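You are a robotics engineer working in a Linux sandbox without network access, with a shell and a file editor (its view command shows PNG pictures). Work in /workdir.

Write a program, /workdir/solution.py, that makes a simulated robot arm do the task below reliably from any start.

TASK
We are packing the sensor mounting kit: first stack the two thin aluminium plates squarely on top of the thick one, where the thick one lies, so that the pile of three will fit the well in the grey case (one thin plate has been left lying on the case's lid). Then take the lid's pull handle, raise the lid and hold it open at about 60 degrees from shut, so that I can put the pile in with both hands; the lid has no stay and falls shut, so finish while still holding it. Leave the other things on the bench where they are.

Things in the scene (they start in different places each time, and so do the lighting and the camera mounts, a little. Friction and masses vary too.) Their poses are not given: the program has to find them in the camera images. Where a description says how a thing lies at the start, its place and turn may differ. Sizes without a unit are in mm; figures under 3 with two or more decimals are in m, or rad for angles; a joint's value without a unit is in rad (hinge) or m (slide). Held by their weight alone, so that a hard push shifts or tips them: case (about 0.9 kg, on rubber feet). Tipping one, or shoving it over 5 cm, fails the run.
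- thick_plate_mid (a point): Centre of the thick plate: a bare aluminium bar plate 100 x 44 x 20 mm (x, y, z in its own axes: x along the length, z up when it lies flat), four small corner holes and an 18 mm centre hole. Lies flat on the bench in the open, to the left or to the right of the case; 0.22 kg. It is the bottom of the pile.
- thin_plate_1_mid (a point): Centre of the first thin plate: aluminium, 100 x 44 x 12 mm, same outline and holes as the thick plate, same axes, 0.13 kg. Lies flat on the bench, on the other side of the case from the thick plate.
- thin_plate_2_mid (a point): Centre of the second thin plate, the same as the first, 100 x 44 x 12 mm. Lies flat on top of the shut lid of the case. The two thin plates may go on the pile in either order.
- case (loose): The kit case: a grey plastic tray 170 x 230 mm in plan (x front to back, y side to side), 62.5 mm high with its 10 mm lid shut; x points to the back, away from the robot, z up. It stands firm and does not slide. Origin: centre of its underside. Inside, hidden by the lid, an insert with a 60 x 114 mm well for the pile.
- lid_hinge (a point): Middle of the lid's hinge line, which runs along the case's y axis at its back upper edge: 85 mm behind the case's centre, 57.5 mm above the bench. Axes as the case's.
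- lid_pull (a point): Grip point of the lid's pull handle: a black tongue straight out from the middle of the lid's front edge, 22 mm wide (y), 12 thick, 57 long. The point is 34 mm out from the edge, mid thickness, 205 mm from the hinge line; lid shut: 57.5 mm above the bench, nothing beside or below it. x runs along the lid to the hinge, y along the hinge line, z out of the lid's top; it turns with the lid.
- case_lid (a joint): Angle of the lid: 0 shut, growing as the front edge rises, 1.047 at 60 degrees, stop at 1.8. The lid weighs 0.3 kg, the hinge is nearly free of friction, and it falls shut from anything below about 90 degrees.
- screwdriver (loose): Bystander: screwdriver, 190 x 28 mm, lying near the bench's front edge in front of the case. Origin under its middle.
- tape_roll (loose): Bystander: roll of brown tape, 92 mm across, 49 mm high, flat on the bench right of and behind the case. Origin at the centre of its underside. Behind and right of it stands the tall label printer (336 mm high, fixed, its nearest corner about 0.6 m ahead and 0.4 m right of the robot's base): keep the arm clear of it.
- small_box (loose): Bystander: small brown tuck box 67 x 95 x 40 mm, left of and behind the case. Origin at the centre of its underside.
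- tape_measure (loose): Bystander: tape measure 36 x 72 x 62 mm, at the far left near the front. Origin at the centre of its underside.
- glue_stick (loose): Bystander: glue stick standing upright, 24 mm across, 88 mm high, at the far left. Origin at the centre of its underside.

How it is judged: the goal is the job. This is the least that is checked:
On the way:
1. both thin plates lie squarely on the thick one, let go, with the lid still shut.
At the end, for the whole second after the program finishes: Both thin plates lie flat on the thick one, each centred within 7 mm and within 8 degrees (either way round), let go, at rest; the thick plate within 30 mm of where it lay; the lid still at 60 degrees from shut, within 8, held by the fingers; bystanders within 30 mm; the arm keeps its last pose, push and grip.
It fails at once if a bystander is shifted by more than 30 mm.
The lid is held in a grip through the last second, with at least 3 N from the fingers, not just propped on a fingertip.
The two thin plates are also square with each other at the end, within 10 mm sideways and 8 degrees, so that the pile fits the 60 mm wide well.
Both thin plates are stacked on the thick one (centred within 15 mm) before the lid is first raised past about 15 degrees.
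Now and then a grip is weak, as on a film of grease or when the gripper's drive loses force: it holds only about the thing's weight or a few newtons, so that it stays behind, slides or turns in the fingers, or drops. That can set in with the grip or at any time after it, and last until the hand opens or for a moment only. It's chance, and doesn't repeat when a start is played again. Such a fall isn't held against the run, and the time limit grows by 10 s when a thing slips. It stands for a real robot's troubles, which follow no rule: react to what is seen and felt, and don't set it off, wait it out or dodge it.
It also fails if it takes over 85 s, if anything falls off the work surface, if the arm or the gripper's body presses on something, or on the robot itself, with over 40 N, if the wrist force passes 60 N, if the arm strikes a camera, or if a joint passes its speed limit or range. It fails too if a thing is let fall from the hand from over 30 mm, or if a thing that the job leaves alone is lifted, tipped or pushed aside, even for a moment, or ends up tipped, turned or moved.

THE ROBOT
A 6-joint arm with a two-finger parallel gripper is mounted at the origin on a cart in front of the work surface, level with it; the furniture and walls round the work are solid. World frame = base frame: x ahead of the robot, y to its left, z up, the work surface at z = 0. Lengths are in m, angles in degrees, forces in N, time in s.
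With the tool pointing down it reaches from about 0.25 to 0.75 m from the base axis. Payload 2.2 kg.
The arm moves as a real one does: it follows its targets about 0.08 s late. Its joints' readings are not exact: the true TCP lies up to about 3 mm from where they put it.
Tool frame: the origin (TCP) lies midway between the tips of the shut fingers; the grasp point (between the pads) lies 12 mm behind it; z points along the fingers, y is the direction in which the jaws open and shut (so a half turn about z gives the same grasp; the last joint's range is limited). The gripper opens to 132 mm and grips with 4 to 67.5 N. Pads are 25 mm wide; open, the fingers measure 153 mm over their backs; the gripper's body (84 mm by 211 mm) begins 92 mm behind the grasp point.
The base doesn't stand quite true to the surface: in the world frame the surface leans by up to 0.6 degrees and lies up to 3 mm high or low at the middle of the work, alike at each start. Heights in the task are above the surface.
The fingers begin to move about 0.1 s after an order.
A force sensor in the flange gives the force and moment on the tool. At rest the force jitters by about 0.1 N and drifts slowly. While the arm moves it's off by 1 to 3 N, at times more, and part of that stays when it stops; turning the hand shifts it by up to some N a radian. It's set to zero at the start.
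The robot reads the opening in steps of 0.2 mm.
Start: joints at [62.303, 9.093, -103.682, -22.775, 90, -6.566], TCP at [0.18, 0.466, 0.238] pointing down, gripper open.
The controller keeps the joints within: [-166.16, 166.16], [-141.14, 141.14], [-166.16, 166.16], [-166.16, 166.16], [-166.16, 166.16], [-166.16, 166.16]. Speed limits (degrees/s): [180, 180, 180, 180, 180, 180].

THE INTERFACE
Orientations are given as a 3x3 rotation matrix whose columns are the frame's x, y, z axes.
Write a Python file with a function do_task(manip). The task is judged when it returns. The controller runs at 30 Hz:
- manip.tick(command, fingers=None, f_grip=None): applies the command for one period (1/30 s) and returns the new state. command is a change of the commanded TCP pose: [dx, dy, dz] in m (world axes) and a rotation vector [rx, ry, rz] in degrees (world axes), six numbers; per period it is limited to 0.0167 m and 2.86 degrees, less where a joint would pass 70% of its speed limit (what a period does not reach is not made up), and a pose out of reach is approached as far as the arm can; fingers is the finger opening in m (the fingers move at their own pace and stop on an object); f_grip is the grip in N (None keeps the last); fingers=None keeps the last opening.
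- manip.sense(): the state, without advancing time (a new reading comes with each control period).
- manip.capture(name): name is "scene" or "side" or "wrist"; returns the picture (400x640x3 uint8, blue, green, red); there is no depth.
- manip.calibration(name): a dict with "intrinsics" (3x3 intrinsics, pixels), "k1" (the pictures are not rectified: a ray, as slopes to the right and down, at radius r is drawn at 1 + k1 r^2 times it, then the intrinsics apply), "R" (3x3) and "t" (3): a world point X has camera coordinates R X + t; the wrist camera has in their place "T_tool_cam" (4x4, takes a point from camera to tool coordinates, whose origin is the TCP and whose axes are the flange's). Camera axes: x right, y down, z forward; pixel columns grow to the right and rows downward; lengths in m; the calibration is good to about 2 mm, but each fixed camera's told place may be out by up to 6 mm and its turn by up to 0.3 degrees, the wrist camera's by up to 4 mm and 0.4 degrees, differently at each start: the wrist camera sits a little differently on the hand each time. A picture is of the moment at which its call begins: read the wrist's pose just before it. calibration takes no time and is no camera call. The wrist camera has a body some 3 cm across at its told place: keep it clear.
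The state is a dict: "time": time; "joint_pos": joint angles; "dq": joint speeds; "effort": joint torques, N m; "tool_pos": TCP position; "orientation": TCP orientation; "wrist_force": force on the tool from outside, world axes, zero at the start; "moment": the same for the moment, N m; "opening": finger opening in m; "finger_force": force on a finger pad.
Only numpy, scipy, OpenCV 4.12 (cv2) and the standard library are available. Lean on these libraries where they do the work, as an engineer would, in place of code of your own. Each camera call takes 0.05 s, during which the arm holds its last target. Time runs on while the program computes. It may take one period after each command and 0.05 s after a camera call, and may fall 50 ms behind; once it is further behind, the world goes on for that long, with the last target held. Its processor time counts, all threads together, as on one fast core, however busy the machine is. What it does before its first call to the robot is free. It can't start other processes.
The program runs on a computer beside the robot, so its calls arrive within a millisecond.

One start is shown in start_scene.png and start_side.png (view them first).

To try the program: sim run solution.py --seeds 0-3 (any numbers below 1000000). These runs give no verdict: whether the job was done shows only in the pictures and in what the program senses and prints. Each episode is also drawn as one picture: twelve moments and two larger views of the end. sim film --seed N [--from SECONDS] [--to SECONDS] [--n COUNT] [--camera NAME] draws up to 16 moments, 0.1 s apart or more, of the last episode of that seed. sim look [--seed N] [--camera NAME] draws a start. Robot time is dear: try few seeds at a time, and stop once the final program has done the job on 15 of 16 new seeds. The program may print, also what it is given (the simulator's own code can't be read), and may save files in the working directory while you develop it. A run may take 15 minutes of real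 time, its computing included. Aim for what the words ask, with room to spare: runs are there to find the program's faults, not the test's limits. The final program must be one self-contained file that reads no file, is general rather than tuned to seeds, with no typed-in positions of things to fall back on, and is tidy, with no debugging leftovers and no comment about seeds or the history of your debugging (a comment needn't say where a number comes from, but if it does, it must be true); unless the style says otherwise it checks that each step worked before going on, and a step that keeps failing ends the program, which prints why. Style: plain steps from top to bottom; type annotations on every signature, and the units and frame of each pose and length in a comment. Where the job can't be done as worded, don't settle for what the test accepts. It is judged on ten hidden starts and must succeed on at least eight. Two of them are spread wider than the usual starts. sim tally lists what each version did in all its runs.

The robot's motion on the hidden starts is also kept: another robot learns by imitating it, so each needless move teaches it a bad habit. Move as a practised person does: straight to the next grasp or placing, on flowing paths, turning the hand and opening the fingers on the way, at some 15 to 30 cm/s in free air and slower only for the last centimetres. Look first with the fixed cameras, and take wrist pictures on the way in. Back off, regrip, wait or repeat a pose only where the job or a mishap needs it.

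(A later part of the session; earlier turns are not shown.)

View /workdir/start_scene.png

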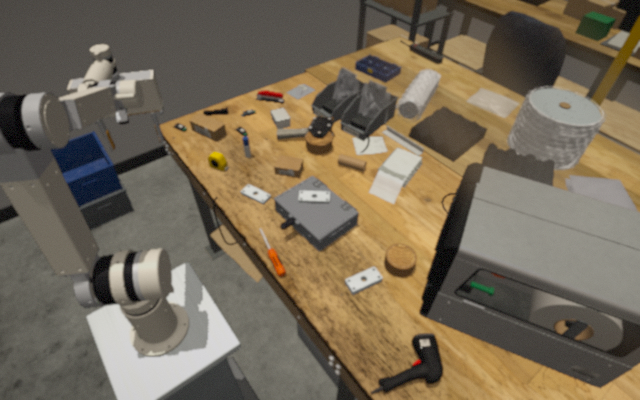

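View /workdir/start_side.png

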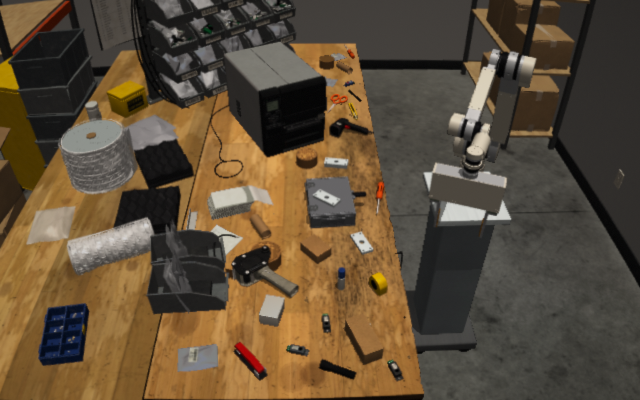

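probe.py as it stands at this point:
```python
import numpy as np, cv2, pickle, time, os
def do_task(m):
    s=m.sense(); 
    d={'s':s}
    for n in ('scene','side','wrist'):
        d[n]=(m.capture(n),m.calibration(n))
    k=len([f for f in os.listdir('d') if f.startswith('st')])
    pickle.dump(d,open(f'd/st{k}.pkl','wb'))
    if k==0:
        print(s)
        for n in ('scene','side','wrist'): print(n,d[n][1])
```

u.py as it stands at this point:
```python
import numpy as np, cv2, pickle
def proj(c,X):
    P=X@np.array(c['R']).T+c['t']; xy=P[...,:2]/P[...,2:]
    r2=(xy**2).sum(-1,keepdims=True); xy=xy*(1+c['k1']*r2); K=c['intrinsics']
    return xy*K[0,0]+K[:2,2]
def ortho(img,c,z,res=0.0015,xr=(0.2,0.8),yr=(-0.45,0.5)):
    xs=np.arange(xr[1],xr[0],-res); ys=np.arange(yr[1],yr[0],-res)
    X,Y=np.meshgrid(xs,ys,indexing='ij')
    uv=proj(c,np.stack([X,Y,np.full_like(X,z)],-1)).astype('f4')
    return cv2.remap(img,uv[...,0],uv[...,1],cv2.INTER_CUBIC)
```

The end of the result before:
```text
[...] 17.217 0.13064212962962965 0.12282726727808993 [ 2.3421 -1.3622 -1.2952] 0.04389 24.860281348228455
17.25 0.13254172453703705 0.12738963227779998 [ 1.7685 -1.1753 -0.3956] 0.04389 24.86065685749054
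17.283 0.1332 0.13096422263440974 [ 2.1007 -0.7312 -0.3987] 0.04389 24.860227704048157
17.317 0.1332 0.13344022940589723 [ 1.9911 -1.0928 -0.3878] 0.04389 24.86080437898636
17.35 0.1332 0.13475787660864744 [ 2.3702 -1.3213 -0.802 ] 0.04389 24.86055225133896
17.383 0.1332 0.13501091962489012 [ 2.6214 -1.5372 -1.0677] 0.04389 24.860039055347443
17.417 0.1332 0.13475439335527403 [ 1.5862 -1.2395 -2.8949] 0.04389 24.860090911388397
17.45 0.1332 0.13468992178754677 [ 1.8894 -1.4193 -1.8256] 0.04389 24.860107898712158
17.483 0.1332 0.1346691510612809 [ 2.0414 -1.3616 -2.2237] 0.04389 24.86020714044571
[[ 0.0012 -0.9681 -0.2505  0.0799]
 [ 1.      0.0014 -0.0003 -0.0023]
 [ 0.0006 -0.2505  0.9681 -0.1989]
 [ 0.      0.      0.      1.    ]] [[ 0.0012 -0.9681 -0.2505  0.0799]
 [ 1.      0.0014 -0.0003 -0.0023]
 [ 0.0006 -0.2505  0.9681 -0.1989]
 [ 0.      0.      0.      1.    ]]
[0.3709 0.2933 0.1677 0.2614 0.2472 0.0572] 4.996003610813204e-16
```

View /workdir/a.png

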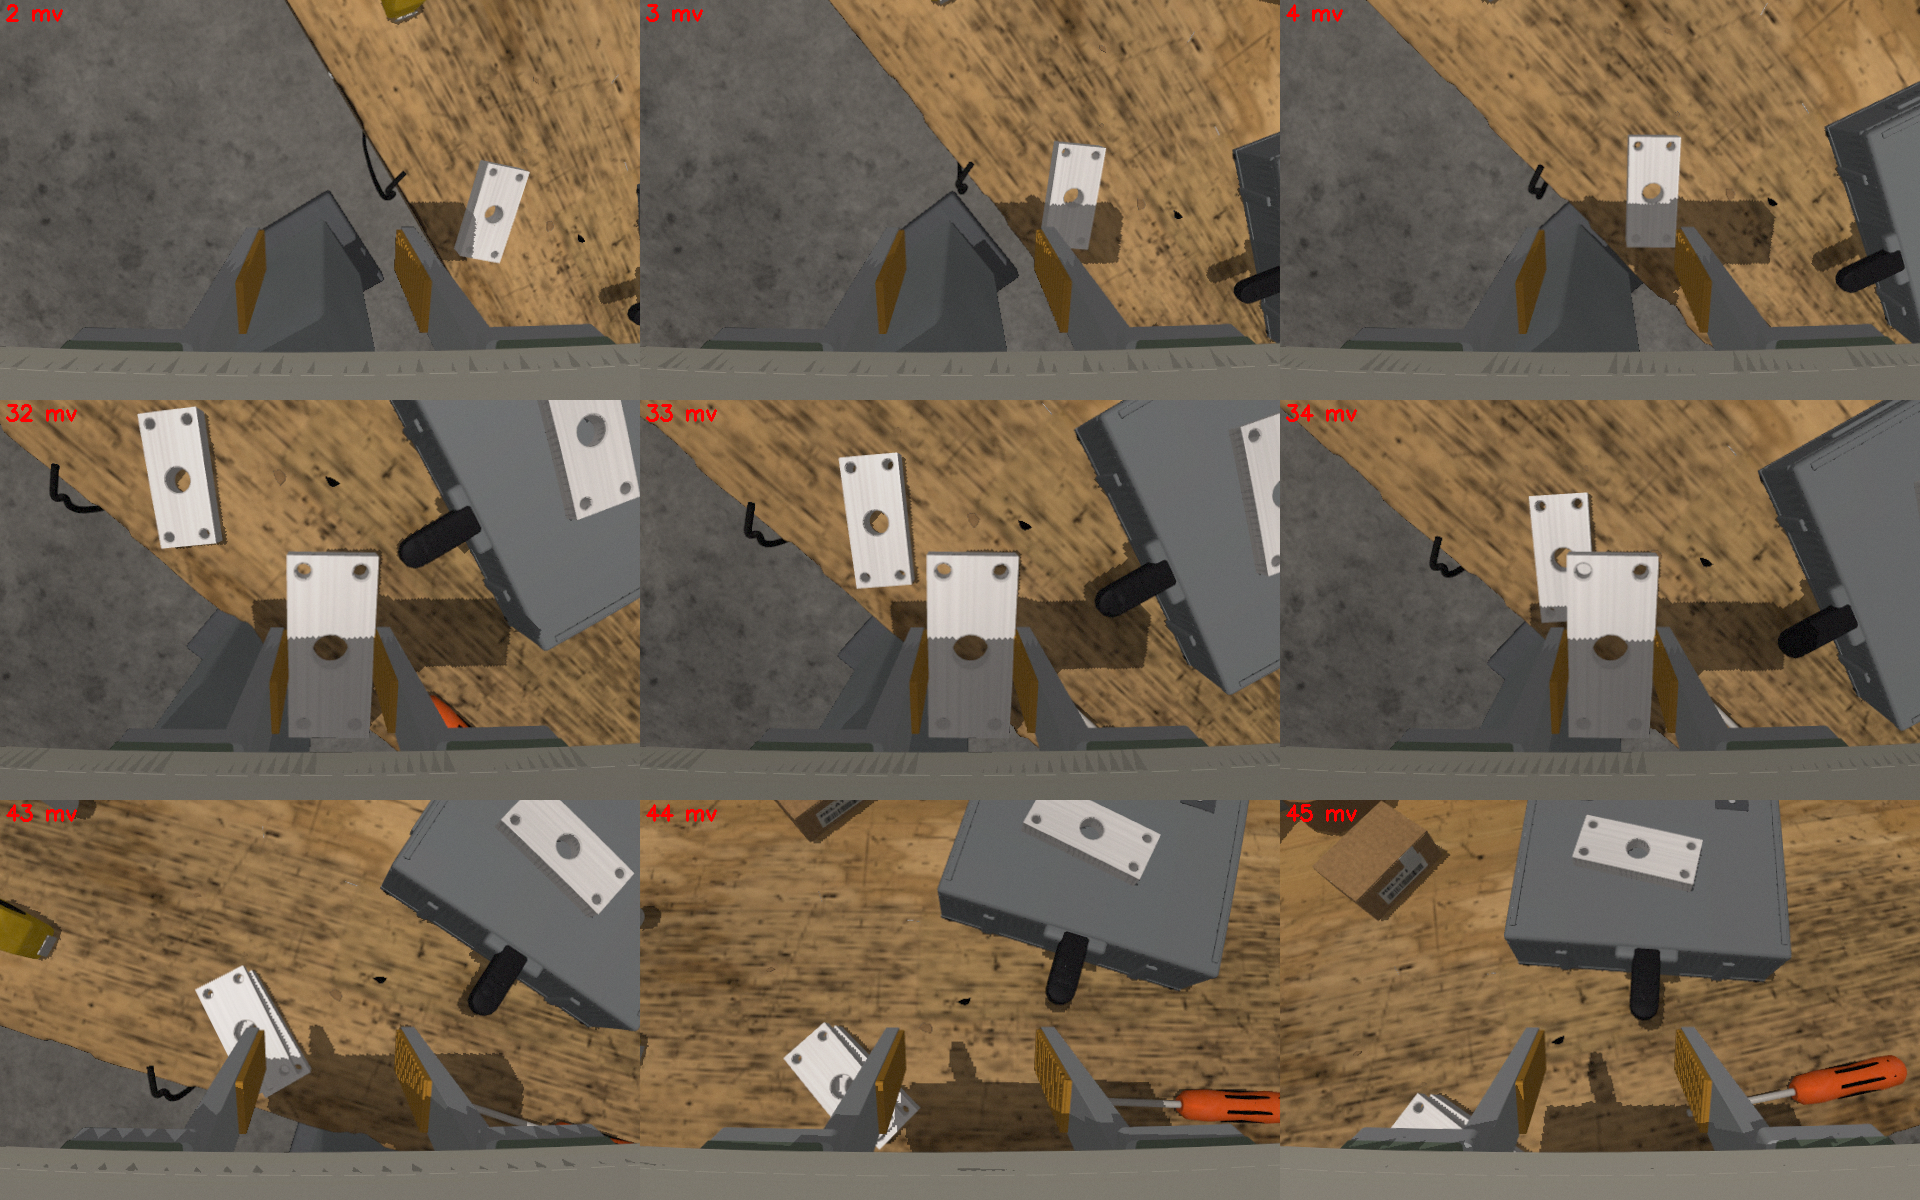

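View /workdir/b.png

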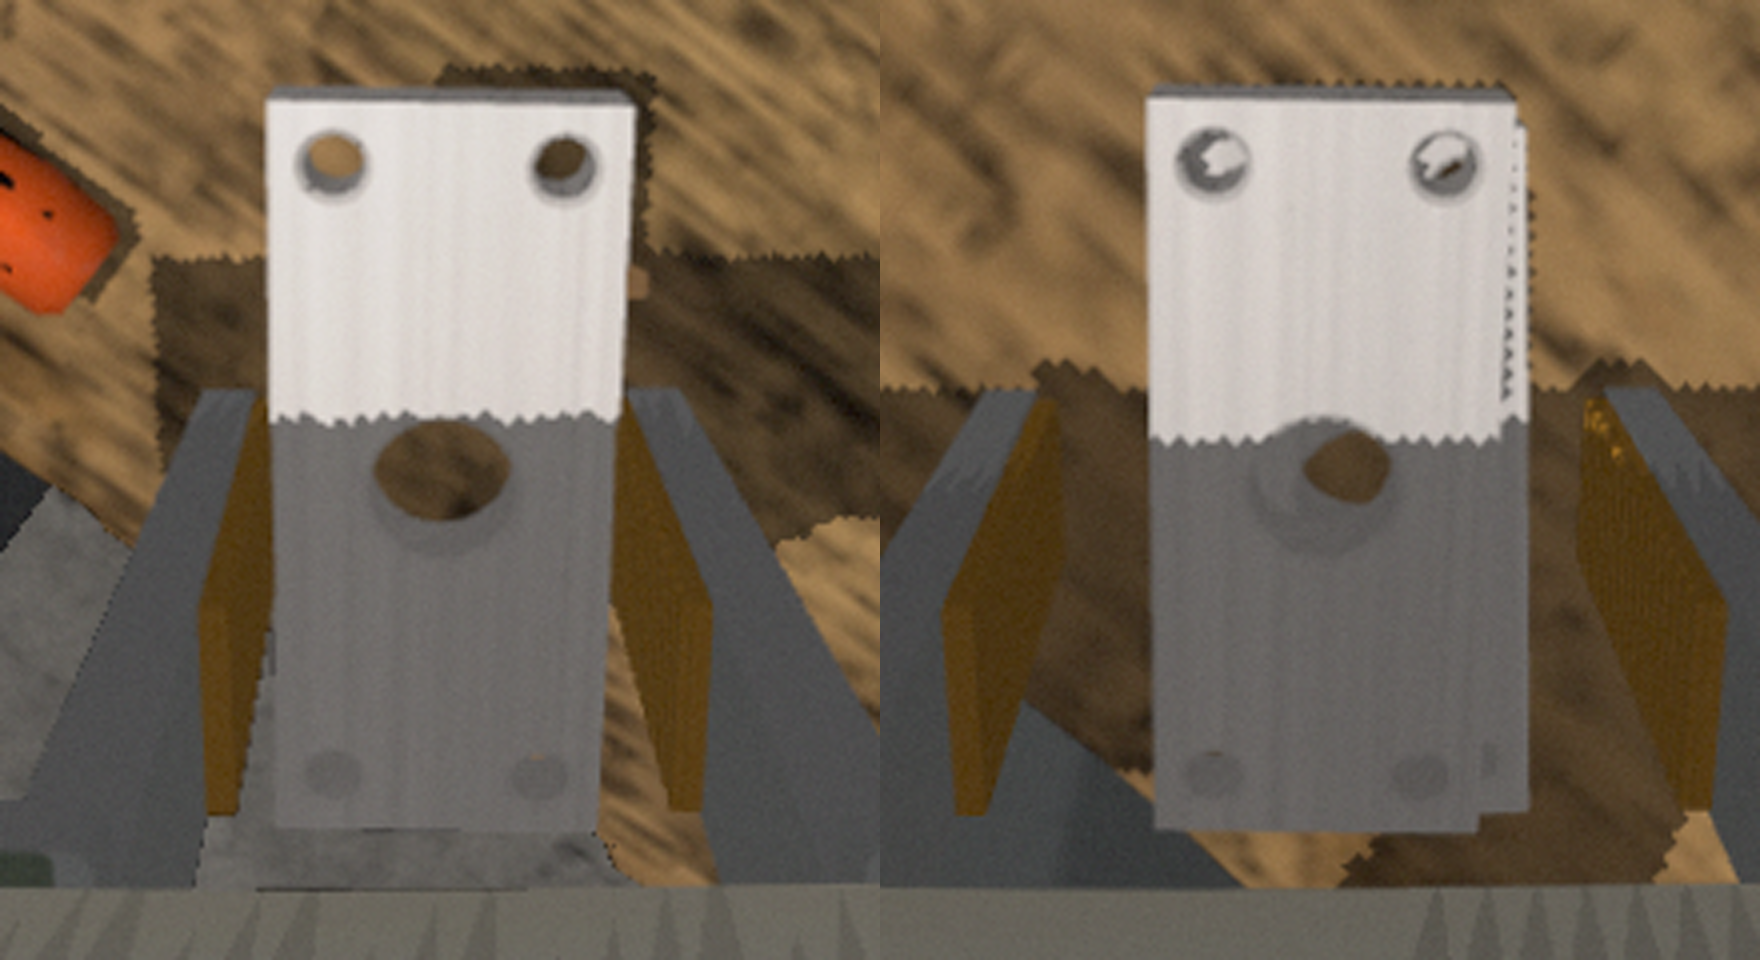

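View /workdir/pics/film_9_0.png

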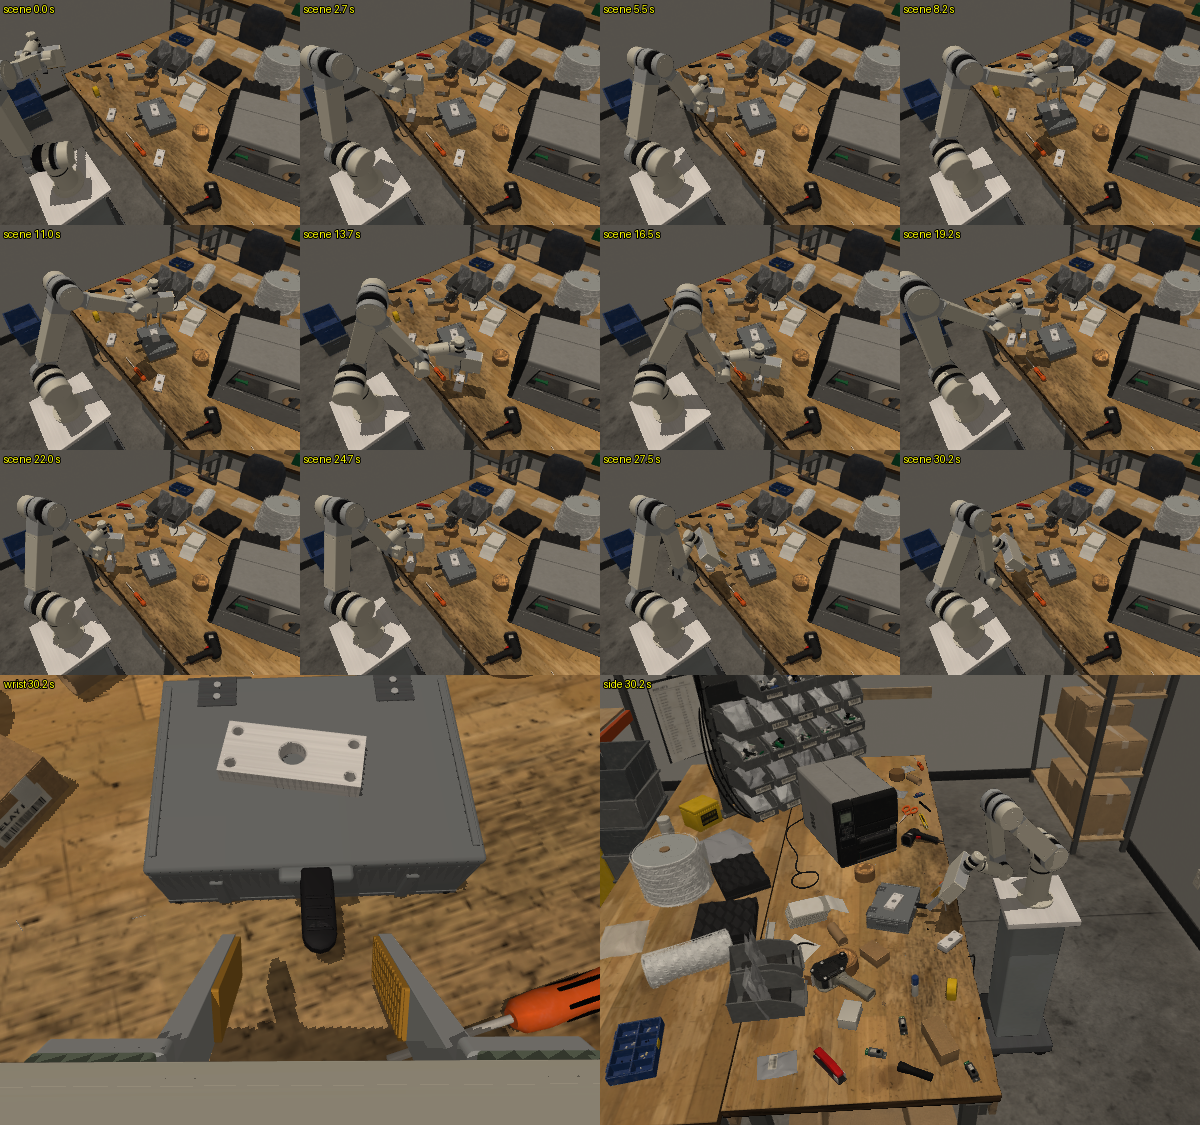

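```bash
cd /workdir; sim run probe.py --seeds 8-27 | tail -1; python3 -c "
from u import *
np.set_printoptions(precision=3,suppress=True,linewidth=200)
log,pics=pickle.load(open('d/survey.pkl','rb'))
for c,s in log[-60::6]: print(s['joint_pos'],s['effort'],s['wrist_force'])
D=[pickle.load(open(f'd/st{k}.pkl','rb')) for k in range(28)]
z=lambda a:cv2.resize(a,None,fx=4,fy=4,interpolation=cv2.INTER_CUBIC)
cv2.imwrite('a.png',np.vstack([np.hstack([z(np.hstack([D[k]['wrist'][0][210:350,140:230],D[k]['wrist'][0][210:350,435:525]])) for k in r]) for r in ((0,1),(2,3),(4,5))]))
o=[ortho(*D[k]['scene'],0.016,0.003,(0.28,0.8),(-0.55,0.55)) for k in range(28)]
cv2.imwrite('b.png',np.vstack([np.hstack(o[i:i+4]) for i in range(0,28,4)]))
m=[np.mean([ortho(*d[n],zz,0.001,(0.3,0.9),(-0.7,-0.1)) for d in D],0) for n,zz in (('scene',0),('side',0),('side',0.336))]
m=[(255*(a/255).clip(0,1)**0.6).astype('u1') for a in m]
for a in m:
  for i in range(0,600,100): cv2.line(a,(i,0),(i,600),(0,255,0)); cv2.line(a,(0,i),(600,i),(0,255,0))
cv2.imwrite('c.png',np.hstack(m))
"
```

View /workdir/a.png

View /workdir/b.png

View /workdir/c.png

```text
20 run
[  19.382   13.78  -135.922  -73.732   90.461   -1.48 ] [-5.799  4.684  1.545 -5.966 -0.63   0.926] [ 2.899 -2.482  1.048]
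[  17.752   16.767 -141.827  -88.369   87.664    7.026] [-5.652  8.99  -1.946 -6.068 -0.784  0.969] [ 4.049 -3.19   2.151]
[  17.317   22.749 -146.721 -104.293   82.31    16.643] [ -3.531 -12.386   3.241  -4.926  -0.896   0.89 ] [ 1.91  -3.891  1.013]
[  17.398   27.101 -148.423 -113.192   77.464   23.184] [ 6.524 -1.603  0.17  -5.262 -0.97   0.851] [ 3.331 -5.513  2.736]
[  18.139   31.288 -149.229 -119.675   72.483   28.97 ] [ 5.646 -1.117 -1.275 -4.954 -1.049  0.802] [ 3.63  -4.821  2.773]
[  18.832   33.424 -149.427 -122.201   69.885   31.705] [ 5.325 -8.007 -1.618 -4.894 -1.038  0.692] [ 3.399 -4.442  2.984]
[  19.053   33.543 -149.497 -122.3     69.781   31.776] [ 5.252 -4.157 -1.625 -5.001 -1.053  0.683] [ 3.216 -4.829  2.9  ]
[  19.035   35.619 -149.439 -124.22    69.815   31.556] [-7.087  6.256  9.222 -5.273  0.183 -0.716] [ 2.497 -5.581  2.979]
[  18.2     41.149 -148.027 -128.442   70.3     30.639] [-5.518 -4.651  6.635 -5.097  0.194 -0.724] [ 3.867 -4.227  2.561]
[  17.435   44.974 -146.664 -131.001   70.679   29.963] [ -4.814 -16.742   4.937  -4.931   0.18   -0.72 ] [ 3.14  -4.838  2.455]
```

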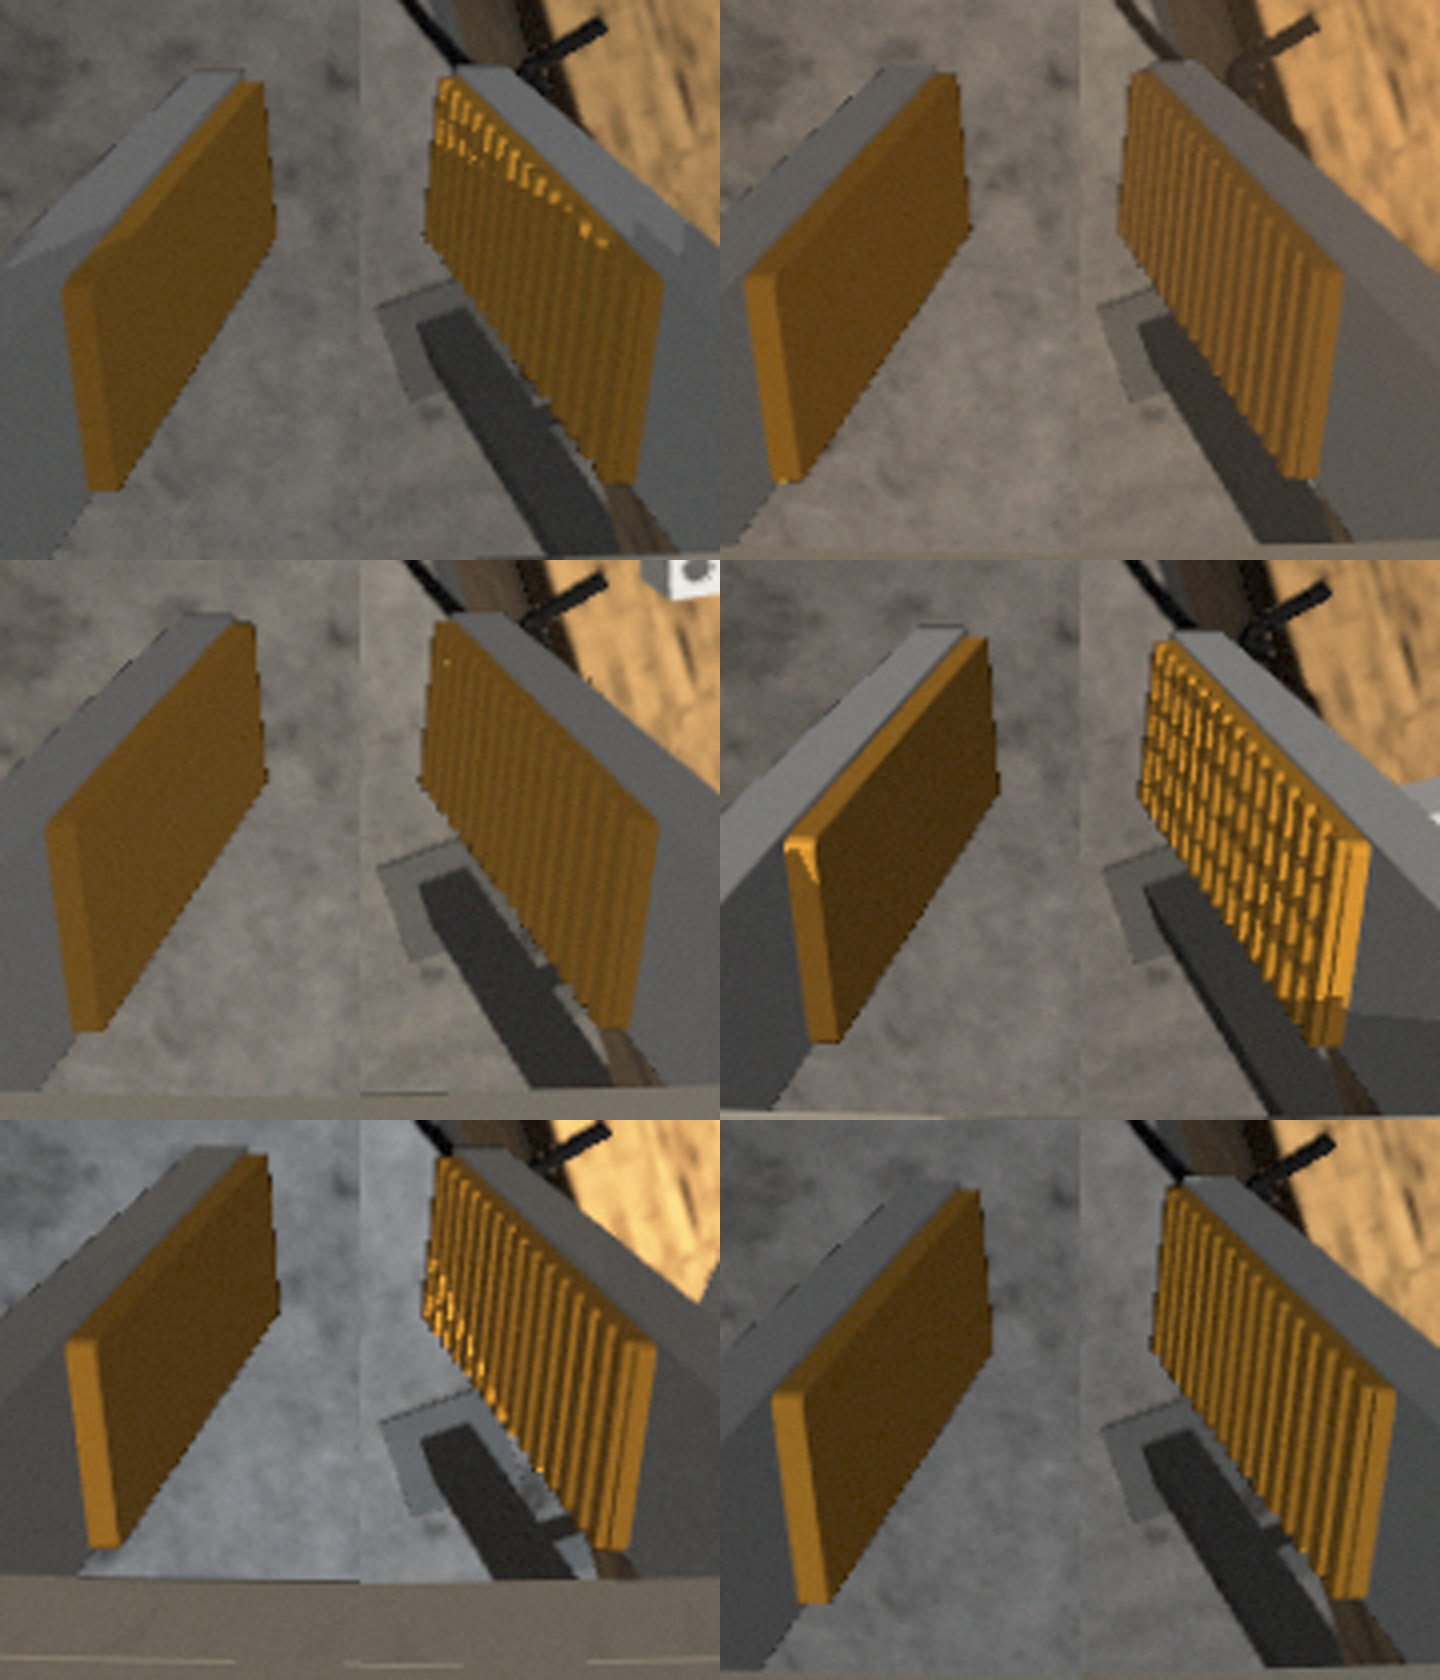

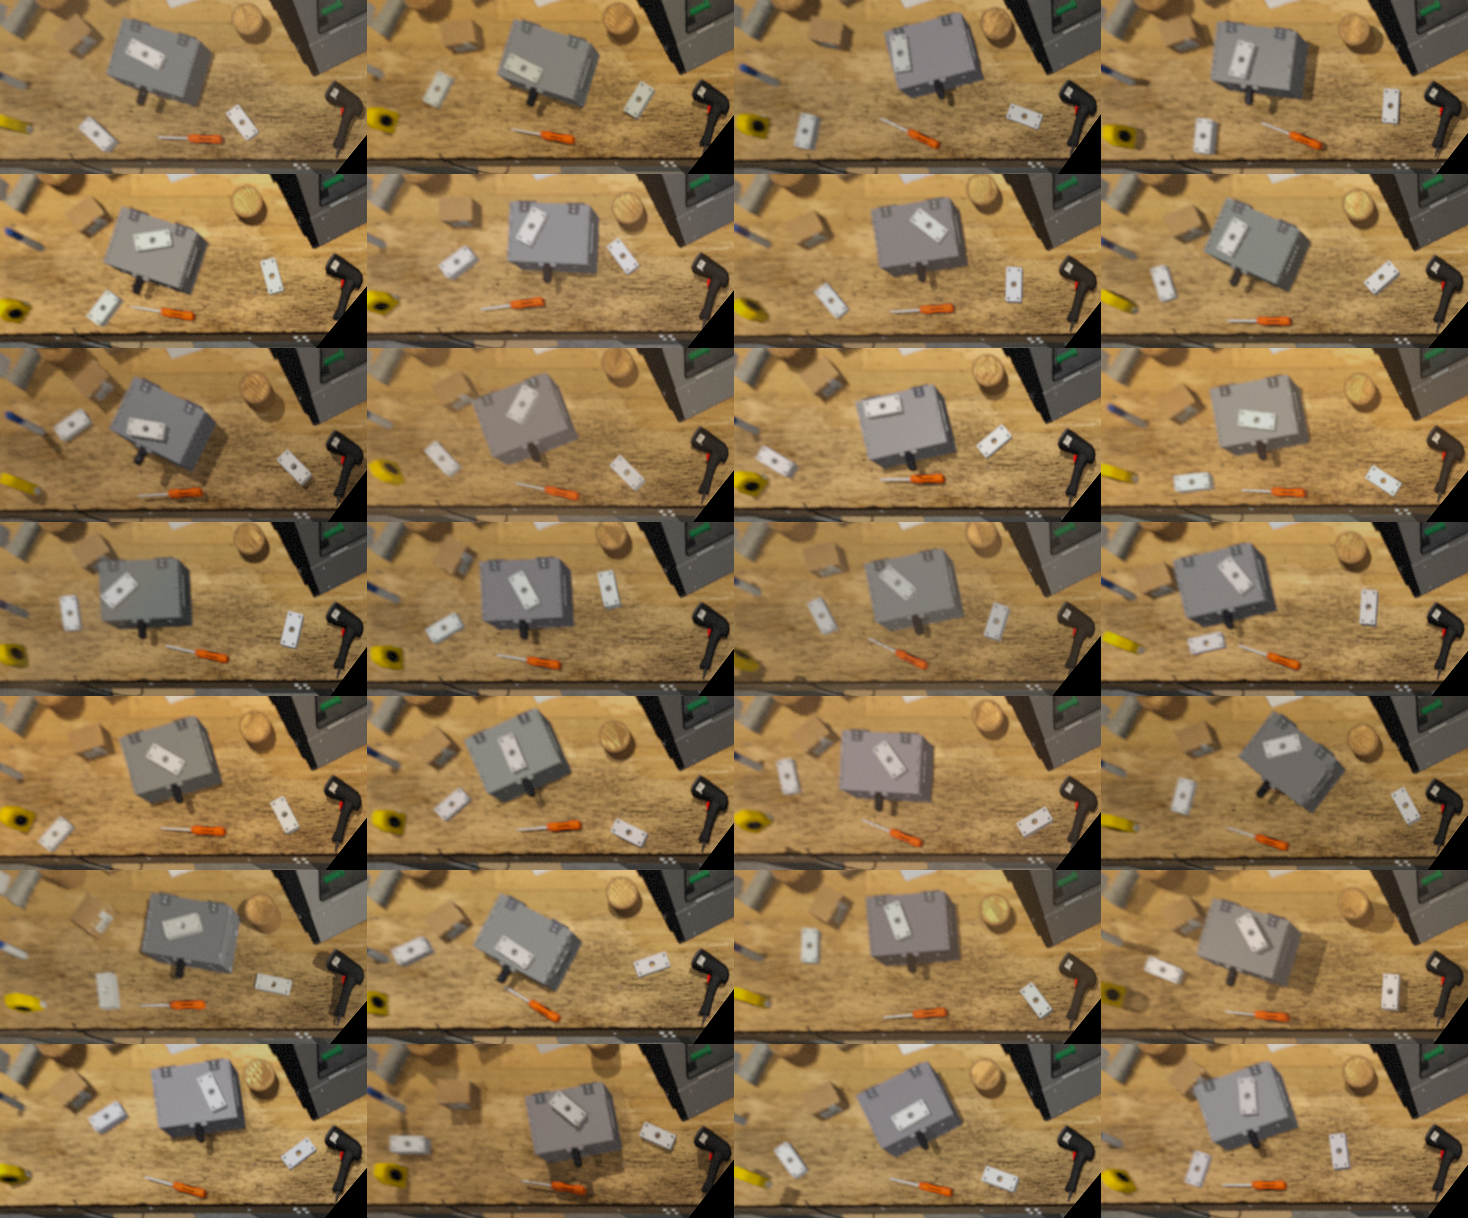

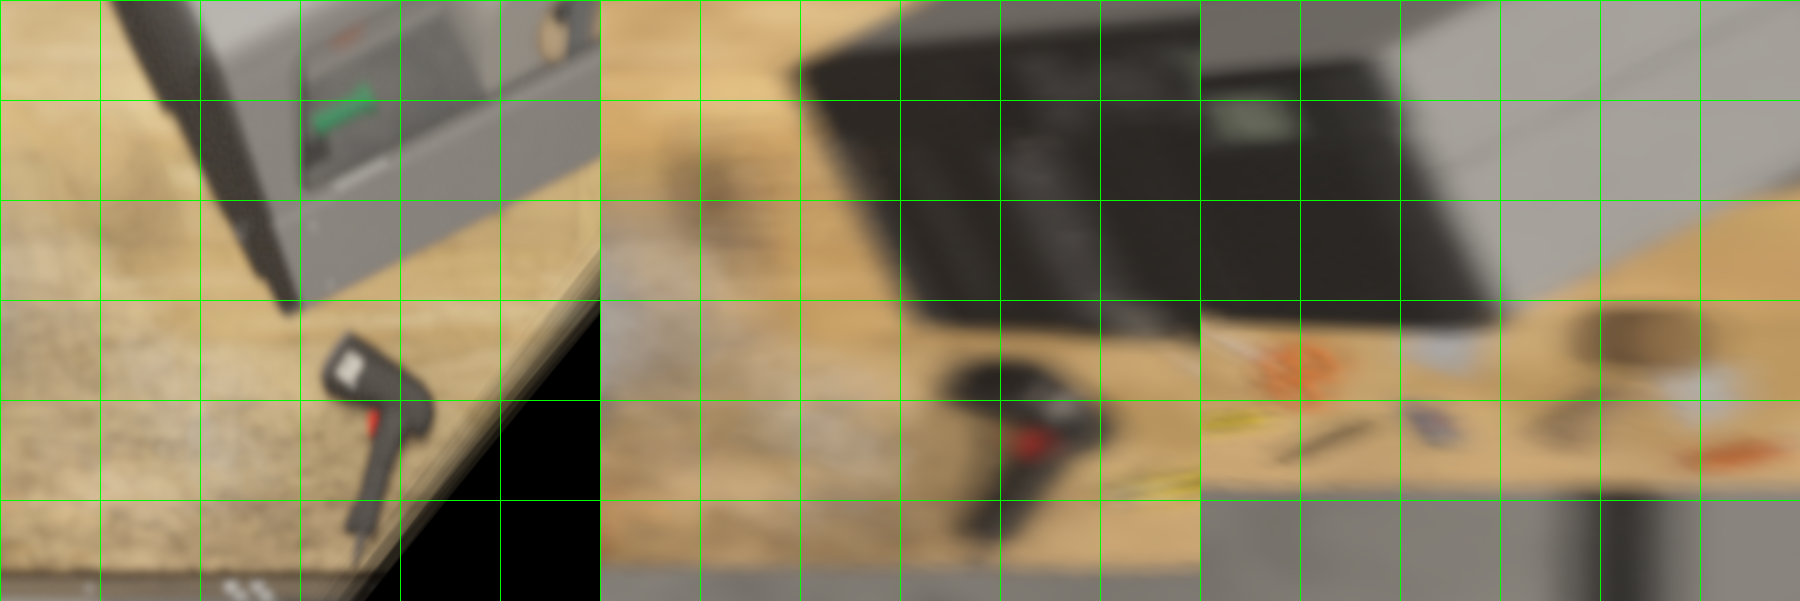

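```bash
cd /workdir; cat > p1.py <<'E'
"""Stack two thin plates on the thick one, then raise the case's lid and hold it open.

Lengths are in m, angles in degrees, forces in N, times in s. A pose is the vector
(x, y, z, yaw, pitch, roll), in the world frame unless a comment says otherwise.
  plate pose: centre of its top face, x along its length, z up.
  lid pose:   middle of the hinge line, x to the back; the pitch is the lid's angle.
  hand pose:  the TCP; at zero angles the fingers point down and the camera is at +x.
"""
import itertools
from collections import deque
from dataclasses import dataclass
from typing import Any, Callable, Sequence

import cv2
import numpy as np
from scipy.optimize import least_squares
from scipy.spatial.transform import Rotation

Array = np.ndarray
X, Y, Z, YAW, PITCH, ROLL = range(6)

# The things (m).
PLATE_LENGTH, PLATE_WIDTH = 0.100, 0.044
THICK, THIN = 0.020, 0.012
PLATE_HOLES = [(0.0, 0.0, 0.009)] + [(x, y, 0.004) for x in (-0.041, 0.041) for y in (-0.014, 0.014)]  # x, y, radius
LID_DEPTH, LID_WIDTH, LID_TOP, HINGE_HEIGHT = 0.170, 0.230, 0.0625, 0.0575
HANDLE_LENGTH, HANDLE_WIDTH, HANDLE_THICKNESS = 0.057, 0.022, 0.012
PULL_RADIUS = 0.205  # hinge line to the handle's grip point

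# The hand (m, hand frame).
PAD_HALF_WIDTH, PAD_THICKNESS, PAD_BOTTOM, PAD_TOP = 0.0125, 0.003, 0.0, 0.05
FINGERS_DOWN = np.diag([1.0, -1.0, -1.0, 1.0])  # hand frame <-> the robot's tool frame

# Weights on (blue, green, red) under which a thing is brighter than what lies round it.
GREY, BLACK, ORANGE = (1.0, 0.0, -0.4), (0.0, 0.0, -0.7), (-1.0, 0.0, 1.0)
CELL = 0.004  # m per pixel of a top-down picture


class StepFailed(Exception):
    """A step that the program cannot put right."""


# ---------------------------------------------------------------- poses

def pose(x: float = 0, y: float = 0, z: float = 0, yaw: float = 0, pitch: float = 0, roll: float = 0) -> Array:
    return np.array([x, y, z, yaw, pitch, roll], float)


def changed(p: Array, axis: int, value: float) -> Array:
    """A copy of the pose with one component replaced."""
    return np.where(np.arange(6) == axis, value, p)


def matrix(p: Array) -> Array:
    """The 4x4 transform from the pose's own frame to its parent frame."""
    t = np.eye(4)
    t[:3, :3] = Rotation.from_euler("ZYX", p[3:], degrees=True).as_matrix()
    t[:3, 3] = p[:3]
    return t


def pose_of(t: Array, near_yaw: float) -> Array:
    """The pose of a 4x4 transform, with its yaw within a half turn of near_yaw."""
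    yaw, pitch, roll = Rotation.from_matrix(t[:3, :3]).as_euler("ZYX", degrees=True)
    return pose(*t[:3, 3], near_yaw + (yaw - near_yaw + 180) % 360 - 180, pitch, roll)


def compose(parent: Array, child: Array) -> Array:
    """The pose `child`, given in the frame of `parent`, in the parent's own parent frame."""
    return pose_of(matrix(parent) @ matrix(child), parent[YAW] + child[YAW])


def relative(parent: Array, p: Array) -> Array:
    """The pose p in the frame of `parent`."""
    return pose_of(np.linalg.inv(matrix(parent)) @ matrix(p), p[YAW] - parent[YAW])


def apply(t: Array, points: Array) -> Array:
    return points @ t[:3, :3].T + t[:3, 3]


def apart(a: Array, b: Array) -> float:
    """Horizontal distance between two poses (m)."""
    return float(np.linalg.norm(a[:2] - b[:2]))


# ---------------------------------------------------------------- seeing

@dataclass
class View:
    """One picture and the camera that took it."""
    image: Array  # float32; blue, green, red
    intrinsics: Array
    distortion: Array
    from_world: Array  # 4x4, world to camera
    clear: Array  # per pixel: 1, or 0 where the hand is in the way

    def project(self, points: Array) -> Array:
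        """Pixels of world points (m)."""
        local = apply(self.from_world, points)
        return cv2.projectPoints(local, np.zeros(3), np.zeros(3), self.intrinsics, self.distortion)[0][:, 0]

    def sees(self, pixels: Array) -> Array:
        """Which pixels lie in the picture and clear of the hand."""
        return cv2.remap(self.clear, pixels[None].astype(np.float32), None, cv2.INTER_NEAREST)[0] > 0

    def eye(self, p: Array) -> Array:
        """The camera's place in the frame of pose p (m)."""
        return np.linalg.inv(self.from_world @ matrix(p))[:3, 3]

    def top_down(self, centre: Array, half: int) -> Array:
        """The xy plane of pose `centre`, `half` cells each way: columns along x, rows along y."""
        cells = np.array([[CELL, 0, -half * CELL], [0, CELL, -half * CELL], [0, 0, 0], [0, 0, 1]])
        rays = (self.from_world @ matrix(centre) @ cells)[:3]
        maps = cv2.initUndistortRectifyMap(self.intrinsics, self.distortion, np.linalg.inv(rays), np.eye(3),
                                           (2 * half + 1, 2 * half + 1), cv2.CV_32FC1)
        return cv2.remap(self.image, *maps, cv2.INTER_LINEAR)


# An edge model has one row per sample: point (3, m), direction along the edge (3) and colour
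# weights (3), in the thing's own frame. Seen from outside, the bright side lies on the left.
Model = Callable[[Array], Array]  # camera's place in the thing's frame -> edge samples


def box_edges(low: Sequence[float], high: Sequence[float], eye: Array, colour: Sequence[float],
              spacing: float) -> Array:
    """A box's outline as seen from `eye`, together with the rim of its top face."""
    bounds, axes, rows = {-1: np.array(low), 1: np.array(high)}, np.eye(3), []
    facing = {(a, s): s * (eye[a] - bounds[s][a]) > 0 for a in range(3) for s in (-1, 1)}
    for (a, s), (b, u) in itertools.product(facing, repeat=2):
        if a != b and facing[a, s] and (not facing[b, u] or (a, s) == (Z, 1)):
            c = 3 - a - b
            count = max(1, round((high[c] - low[c]) / spacing))
            points = np.zeros((count, 3))
            points[:, a], points[:, b] = bounds[s][a], bounds[u][b]
            points[:, c] = low[c] + (np.arange(count) + 0.5) / count * (high[c] - low[c])
            rows.append(np.c_[points, np.tile([*np.cross(s * axes[a], u * axes[b]), *colour], (count, 1))])
    return np.vstack(rows)


def arc_edges(centre: Sequence[float], radius: float, angles: Array, colour: Sequence[float], hole: bool) -> Array:
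    """A level arc of a circle: the rim of a hole, or of a disc."""
    cos, sin, zero = np.cos(np.radians(angles)), np.sin(np.radians(angles)), 0 * angles
    along = np.c_[-sin, cos, zero] * (-1 if hole else 1)
    return np.c_[centre + radius * np.c_[cos, sin, zero], along, np.tile(colour, (len(angles), 1))]


def plate_model(height: float, holes: bool = True) -> Model:
    """A plate, or a pile of plates, of this height (m)."""
    def edges(eye: Array) -> Array:
        x, y = PLATE_LENGTH / 2, PLATE_WIDTH / 2
        rims = [arc_edges((hx, hy, 0), r, np.arange(0, 360, 0.2 / r), GREY, True) for hx, hy, r in PLATE_HOLES]
        return np.vstack([box_edges((-x, -y, -height), (x, y, 0), eye, GREY, 0.004), *(rims if holes else rims[:1])])
    return edges


def lid_model(eye: Array) -> Array:
    """The rim of the lid's top and the outline of its handle."""
    top, y, half = LID_TOP - HINGE_HEIGHT, LID_WIDTH / 2, HANDLE_WIDTH / 2
    rim = box_edges((-LID_DEPTH, -y, top - 0.001), (0, y, top), eye, GREY, 0.008)
    nose = -LID_DEPTH - HANDLE_LENGTH + half  # x of the centre of the handle's rounded end
    sides = box_edges((nose, -half, 0), (-LID_DEPTH - 0.008, half, 0.001), eye, BLACK, 0.003)
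    return np.vstack([rim[rim[:, Z] == top], sides[(abs(sides[:, 3]) == 1) & (sides[:, Z] > 0)],
                      arc_edges((nose, 0, 0), half, np.arange(97.5, 270, 15), BLACK, False)])


def pad_model(opening: float) -> Model:
    """The two finger pads at this opening (m), in the hand frame."""
    def edges(eye: Array) -> Array:
        return np.vstack([box_edges((-PAD_HALF_WIDTH, y, PAD_BOTTOM), (PAD_HALF_WIDTH, y + PAD_THICKNESS, PAD_TOP),
                                    eye, ORANGE, 0.002) for y in (opening / 2, -opening / 2 - PAD_THICKNESS)])
    return edges


def edge_profiles(view: View, edges: Array, p: Array, reach: int) -> tuple[Array, Array]:
    """For each visible sample of a thing at pose p: the fall in brightness across its edge, at
    -reach..reach pixels, and how many pixels it moves that way per unit of each pose component."""
    points = apply(matrix(p), edges[:, :3])
    pixels = view.project(points)
    along = view.project(apply(matrix(p), edges[:, :3] + 1e-4 * edges[:, 3:6])) - pixels
    along /= np.linalg.norm(along, axis=1, keepdims=True)
    across = np.c_[-along[:, 1], along[:, 0]]
    moves = np.stack([((view.project(apply(matrix(p + 1e-5 * unit), edges[:, :3])) - pixels) * across).sum(1) / 1e-5
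                      for unit in np.eye(6)], axis=1)
    lines = (pixels[:, None] + np.arange(-reach - 1, reach + 2)[:, None] * across[:, None]).astype(np.float32)
    colours = sum(cv2.remap(view.image, lines + (k * along[:, None]).astype(np.float32), None, cv2.INTER_LINEAR,
                            borderMode=cv2.BORDER_REPLICATE) for k in (-1, 0, 1)) / 3
    brightness = np.einsum("nkc,nc->nk", colours, edges[:, 6:])
    fall = (brightness[:, :-2] - brightness[:, 2:]) * cv2.remap(view.clear, lines[:, 1:-1], None, cv2.INTER_NEAREST)
    seen = view.sees(pixels)
    return fall[seen], moves[seen]


@dataclass
class Fit:
    pose: Array
    support: float  # share of the visible edge samples that lie on an edge in the picture
    seen: float  # share of the edge samples that are visible

    @property
    def good(self) -> bool:
        return self.support > 0.5 and self.seen > 0.25


def fit(view: View, model: Model, guess: Array, spread: Array, search: tuple[float, float]) -> Fit:
    """The pose at which the model's edges lie on the picture's. `spread` is how far each component
    of the guess may be out (one sigma); `search` is the shift (m) and turn (degrees) scanned first."""
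    edges = model(view.eye(guess))
    reach = int(1.5 * search[0] * view.intrinsics[0, 0] / np.linalg.norm(view.eye(guess))) + 8
    fall, moves = edge_profiles(view, edges, guess, reach)
    if len(fall) < 0.2 * len(edges):
        return Fit(guess, 0.0, len(fall) / len(edges))
    strength = cv2.GaussianBlur(np.tanh(fall.clip(0) / 25), (5, 1), 1.0)
    shifts, turns = np.linspace(-1, 1, 21) * search[0], np.linspace(-1, 1, 7) * search[1]
    trials = np.stack(np.meshgrid(shifts, shifts, 0, turns, 0, 0), axis=-1).reshape(-1, 6)
    columns = np.rint(trials @ moves.T + reach).astype(int).clip(0, 2 * reach)
    p = guess + trials[strength[np.arange(len(fall)), columns].sum(1).argmax()]

    support = 0.0
    for reach in (5, 3, 3):
        fall, moves = edge_profiles(view, edges, p, reach)
        offsets = np.arange(1 - reach, reach)
        before, middle, after = fall[:, :-2], fall[:, 1:-1], fall[:, 2:]
        peaks = (middle >= before) & (middle > after) & (middle > 5)
        rating = peaks * np.tanh(middle / 25) * np.exp(-(offsets / reach) ** 2)
        found = np.flatnonzero(peaks.any(1))
        if len(found) < 10:
            return Fit(guess, 0.0, len(fall) / len(edges))
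        best = found, rating[found].argmax(1)
        gap = offsets[best[1]] + 0.5 * (before[best] - after[best]) / (before[best] - 2 * middle[best] + after[best])
        # Unknowns in sigmas, pixel residuals weighted by edge strength; the prior pulls to the guess.
        weight = np.tanh(middle[best] / 25)
        a = np.vstack([weight[:, None] * moves[found] * spread, np.eye(6)])
        b = np.r_[weight * gap, (guess - p) / spread]
        step = least_squares(lambda s: a @ s - b, np.zeros(6), lambda s: a.copy(), loss="soft_l1", f_scale=0.4,
                             ftol=1e-3).x * spread
        p = p + step
        support = np.sum(abs(gap - moves[found] @ step) < 1.0) / len(fall)
    return Fit(p, support, len(fall) / len(edges))


def sweep(feature: Callable[[Array, int], Array], template: Array, centre: Array, radius: float,
          yaws: Array) -> list[tuple[float, Array]]:
    """Where a top-down template matches within `radius` (m) of `centre`: (score, pose), best first."""
    half, matches = round(radius / CELL) + max(template.shape) // 2, []
    for yaw in yaws:
        turned = changed(centre, YAW, yaw)
        score = cv2.matchTemplate(feature(turned, half), template, cv2.TM_CCOEFF_NORMED)
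        rows, columns = np.nonzero((score > 0.45) & (score == cv2.dilate(score, np.ones((15, 15)))))
        local = CELL * np.c_[columns + template.shape[1] // 2 - half, rows + template.shape[0] // 2 - half, 0 * rows]
        matches += [(float(s), pose(*at, yaw)) for s, at in zip(score[rows, columns], apply(matrix(turned), local))
                    if apart(at, centre) < radius]
    return sorted(matches, key=lambda match: -match[0])


def patch(x: Array, y: Array, half_x: float, half_y: float) -> Array:
    """1 inside a rectangle about the origin and 0 outside, with a soft border."""
    return np.clip(0.5 + np.minimum(half_x - abs(x), half_y - abs(y)) / (1.5 * CELL), 0, 1).astype(np.float32)


def spot_plates(view: View, centre: Array, radius: float) -> list[tuple[float, Array]]:
    """Rough poses of plate-like things whose tops lie at the height of `centre`, best first."""
    def greyness(at: Array, half: int) -> Array:
        return view.top_down(at, half) @ np.float32(GREY)

    y, x = np.mgrid[-8:9, -15:16] * CELL
    template = patch(x, y, PLATE_LENGTH / 2, PLATE_WIDTH / 2) - 0.6 * patch(x, y, 0.008, 0.008)
    return sweep(greyness, template, centre, radius, np.arange(0, 180, 12))


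def spot_lid(views: Sequence[View], centre: Array, radius: float) -> Array:
    """Rough pose of the shut lid: the patch that is colourless in every view at the lid's height."""
    def colourless(at: Array, half: int) -> Array:
        pictures = [view.top_down(at, half) for view in views]
        warmth = np.max([(im[..., 2] - im[..., 0]) / (im[..., 2] + 10) for im in pictures], axis=0)
        return np.clip((0.4 - warmth) / 0.2, 0, 1)

    y, x = np.mgrid[-34:35, -30:31] * CELL
    template = np.maximum(patch(x, y, LID_DEPTH / 2, LID_WIDTH / 2),
                          patch(x + LID_DEPTH / 2, y, HANDLE_LENGTH, HANDLE_WIDTH / 2))
    matches = sweep(colourless, template, changed(centre, Z, LID_TOP), radius, np.arange(-60, 61, 5))
    if not matches:
        raise StepFailed("the case is not to be seen")
    return compose(matches[0][1], pose(x=LID_DEPTH / 2, z=HINGE_HEIGHT - LID_TOP))
E
cat > t1.py <<'E'
import pickle,time,sys
import p1
from p1 import *
np.set_printoptions(precision=4,suppress=True,linewidth=200)
def fview(img,c):
    T=np.eye(4);T[:3,:3]=c['R'];T[:3,3]=c['t']
    return View(img.astype('f4'),c['intrinsics'],np.array([c['k1'],0,0,0]),T,np.ones((400,640),'u1'))
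def hview(img,c):
    return View(img.astype('f4'),c['intrinsics'],np.array([c['k1'],0,0,0]),np.linalg.inv(FINGERS_DOWN@c['T_tool_cam']),np.ones((400,640),'u1'))
def draw(v,model,p,k=4,m=20):
    px=v.project(apply(matrix(p),model(v.eye(p))[:,:3])); im=cv2.resize(v.image.astype('u1'),None,fx=k,fy=k,interpolation=cv2.INTER_CUBIC)
    for q,s in zip(px,v.sees(px)): cv2.circle(im,tuple(np.int32((q+.5)*k)),1,(0,0,255) if s else (255,0,0),-1)
    return im
D=[pickle.load(open(f'd/st{k}.pkl','rb')) for k in range(28)]
if __name__=='__main__':
  from scipy.optimize import minimize
  # pad geometry from corner pixels, then refined over all starts
  def run(g,show=False):
    p1.PAD_HALF_WIDTH,p1.PAD_THICKNESS,p1.PAD_BOTTOM,p1.PAD_TOP=g
    out=[fit(hview(*d['wrist']),pad_model(d['s']['opening']),pose(),pose(.003,.003,.003,.25,.25,.25),(.006,.3)) for d in D]
    return out
  v=hview(*D[0]['wrist'])
  for px in [(205.5,230.5),(208.5,269),(170,332.5),(162.5,332.5),(156,282),(200.5,230.5)]:
    r=cv2.undistortPoints(np.array([[px]],float),v.intrinsics,v.distortion)[0,0]; Ti=np.linalg.inv(v.from_world); dr=Ti[:3,:3]@[*r,1]
    print(px,[Ti[:3,3]+dr*(yy-Ti[1,3])/dr[1] for yy in (0.066,0.069)])
E
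python3 t1.py
```

```text
(205.5, 230.5) [array([ 0.0072,  0.066 , -0.0009]), array([ 0.0037,  0.069 , -0.0103])]
(208.5, 269) [array([-0.0154,  0.066 , -0.0006]), array([-0.0199,  0.069 , -0.0099])]
(170, 332.5) [array([-0.0167,  0.066 ,  0.0579]), array([-0.0212,  0.069 ,  0.0512])]
(162.5, 332.5) [array([-0.0121,  0.066 ,  0.0646]), array([-0.0165,  0.069 ,  0.0583])]
(156, 282) [array([0.01  , 0.066 , 0.0645]), array([0.0067, 0.069 , 0.0582])]
(200.5, 230.5) [array([0.0102, 0.066 , 0.0073]), array([ 0.0069,  0.069 , -0.0017])]
```

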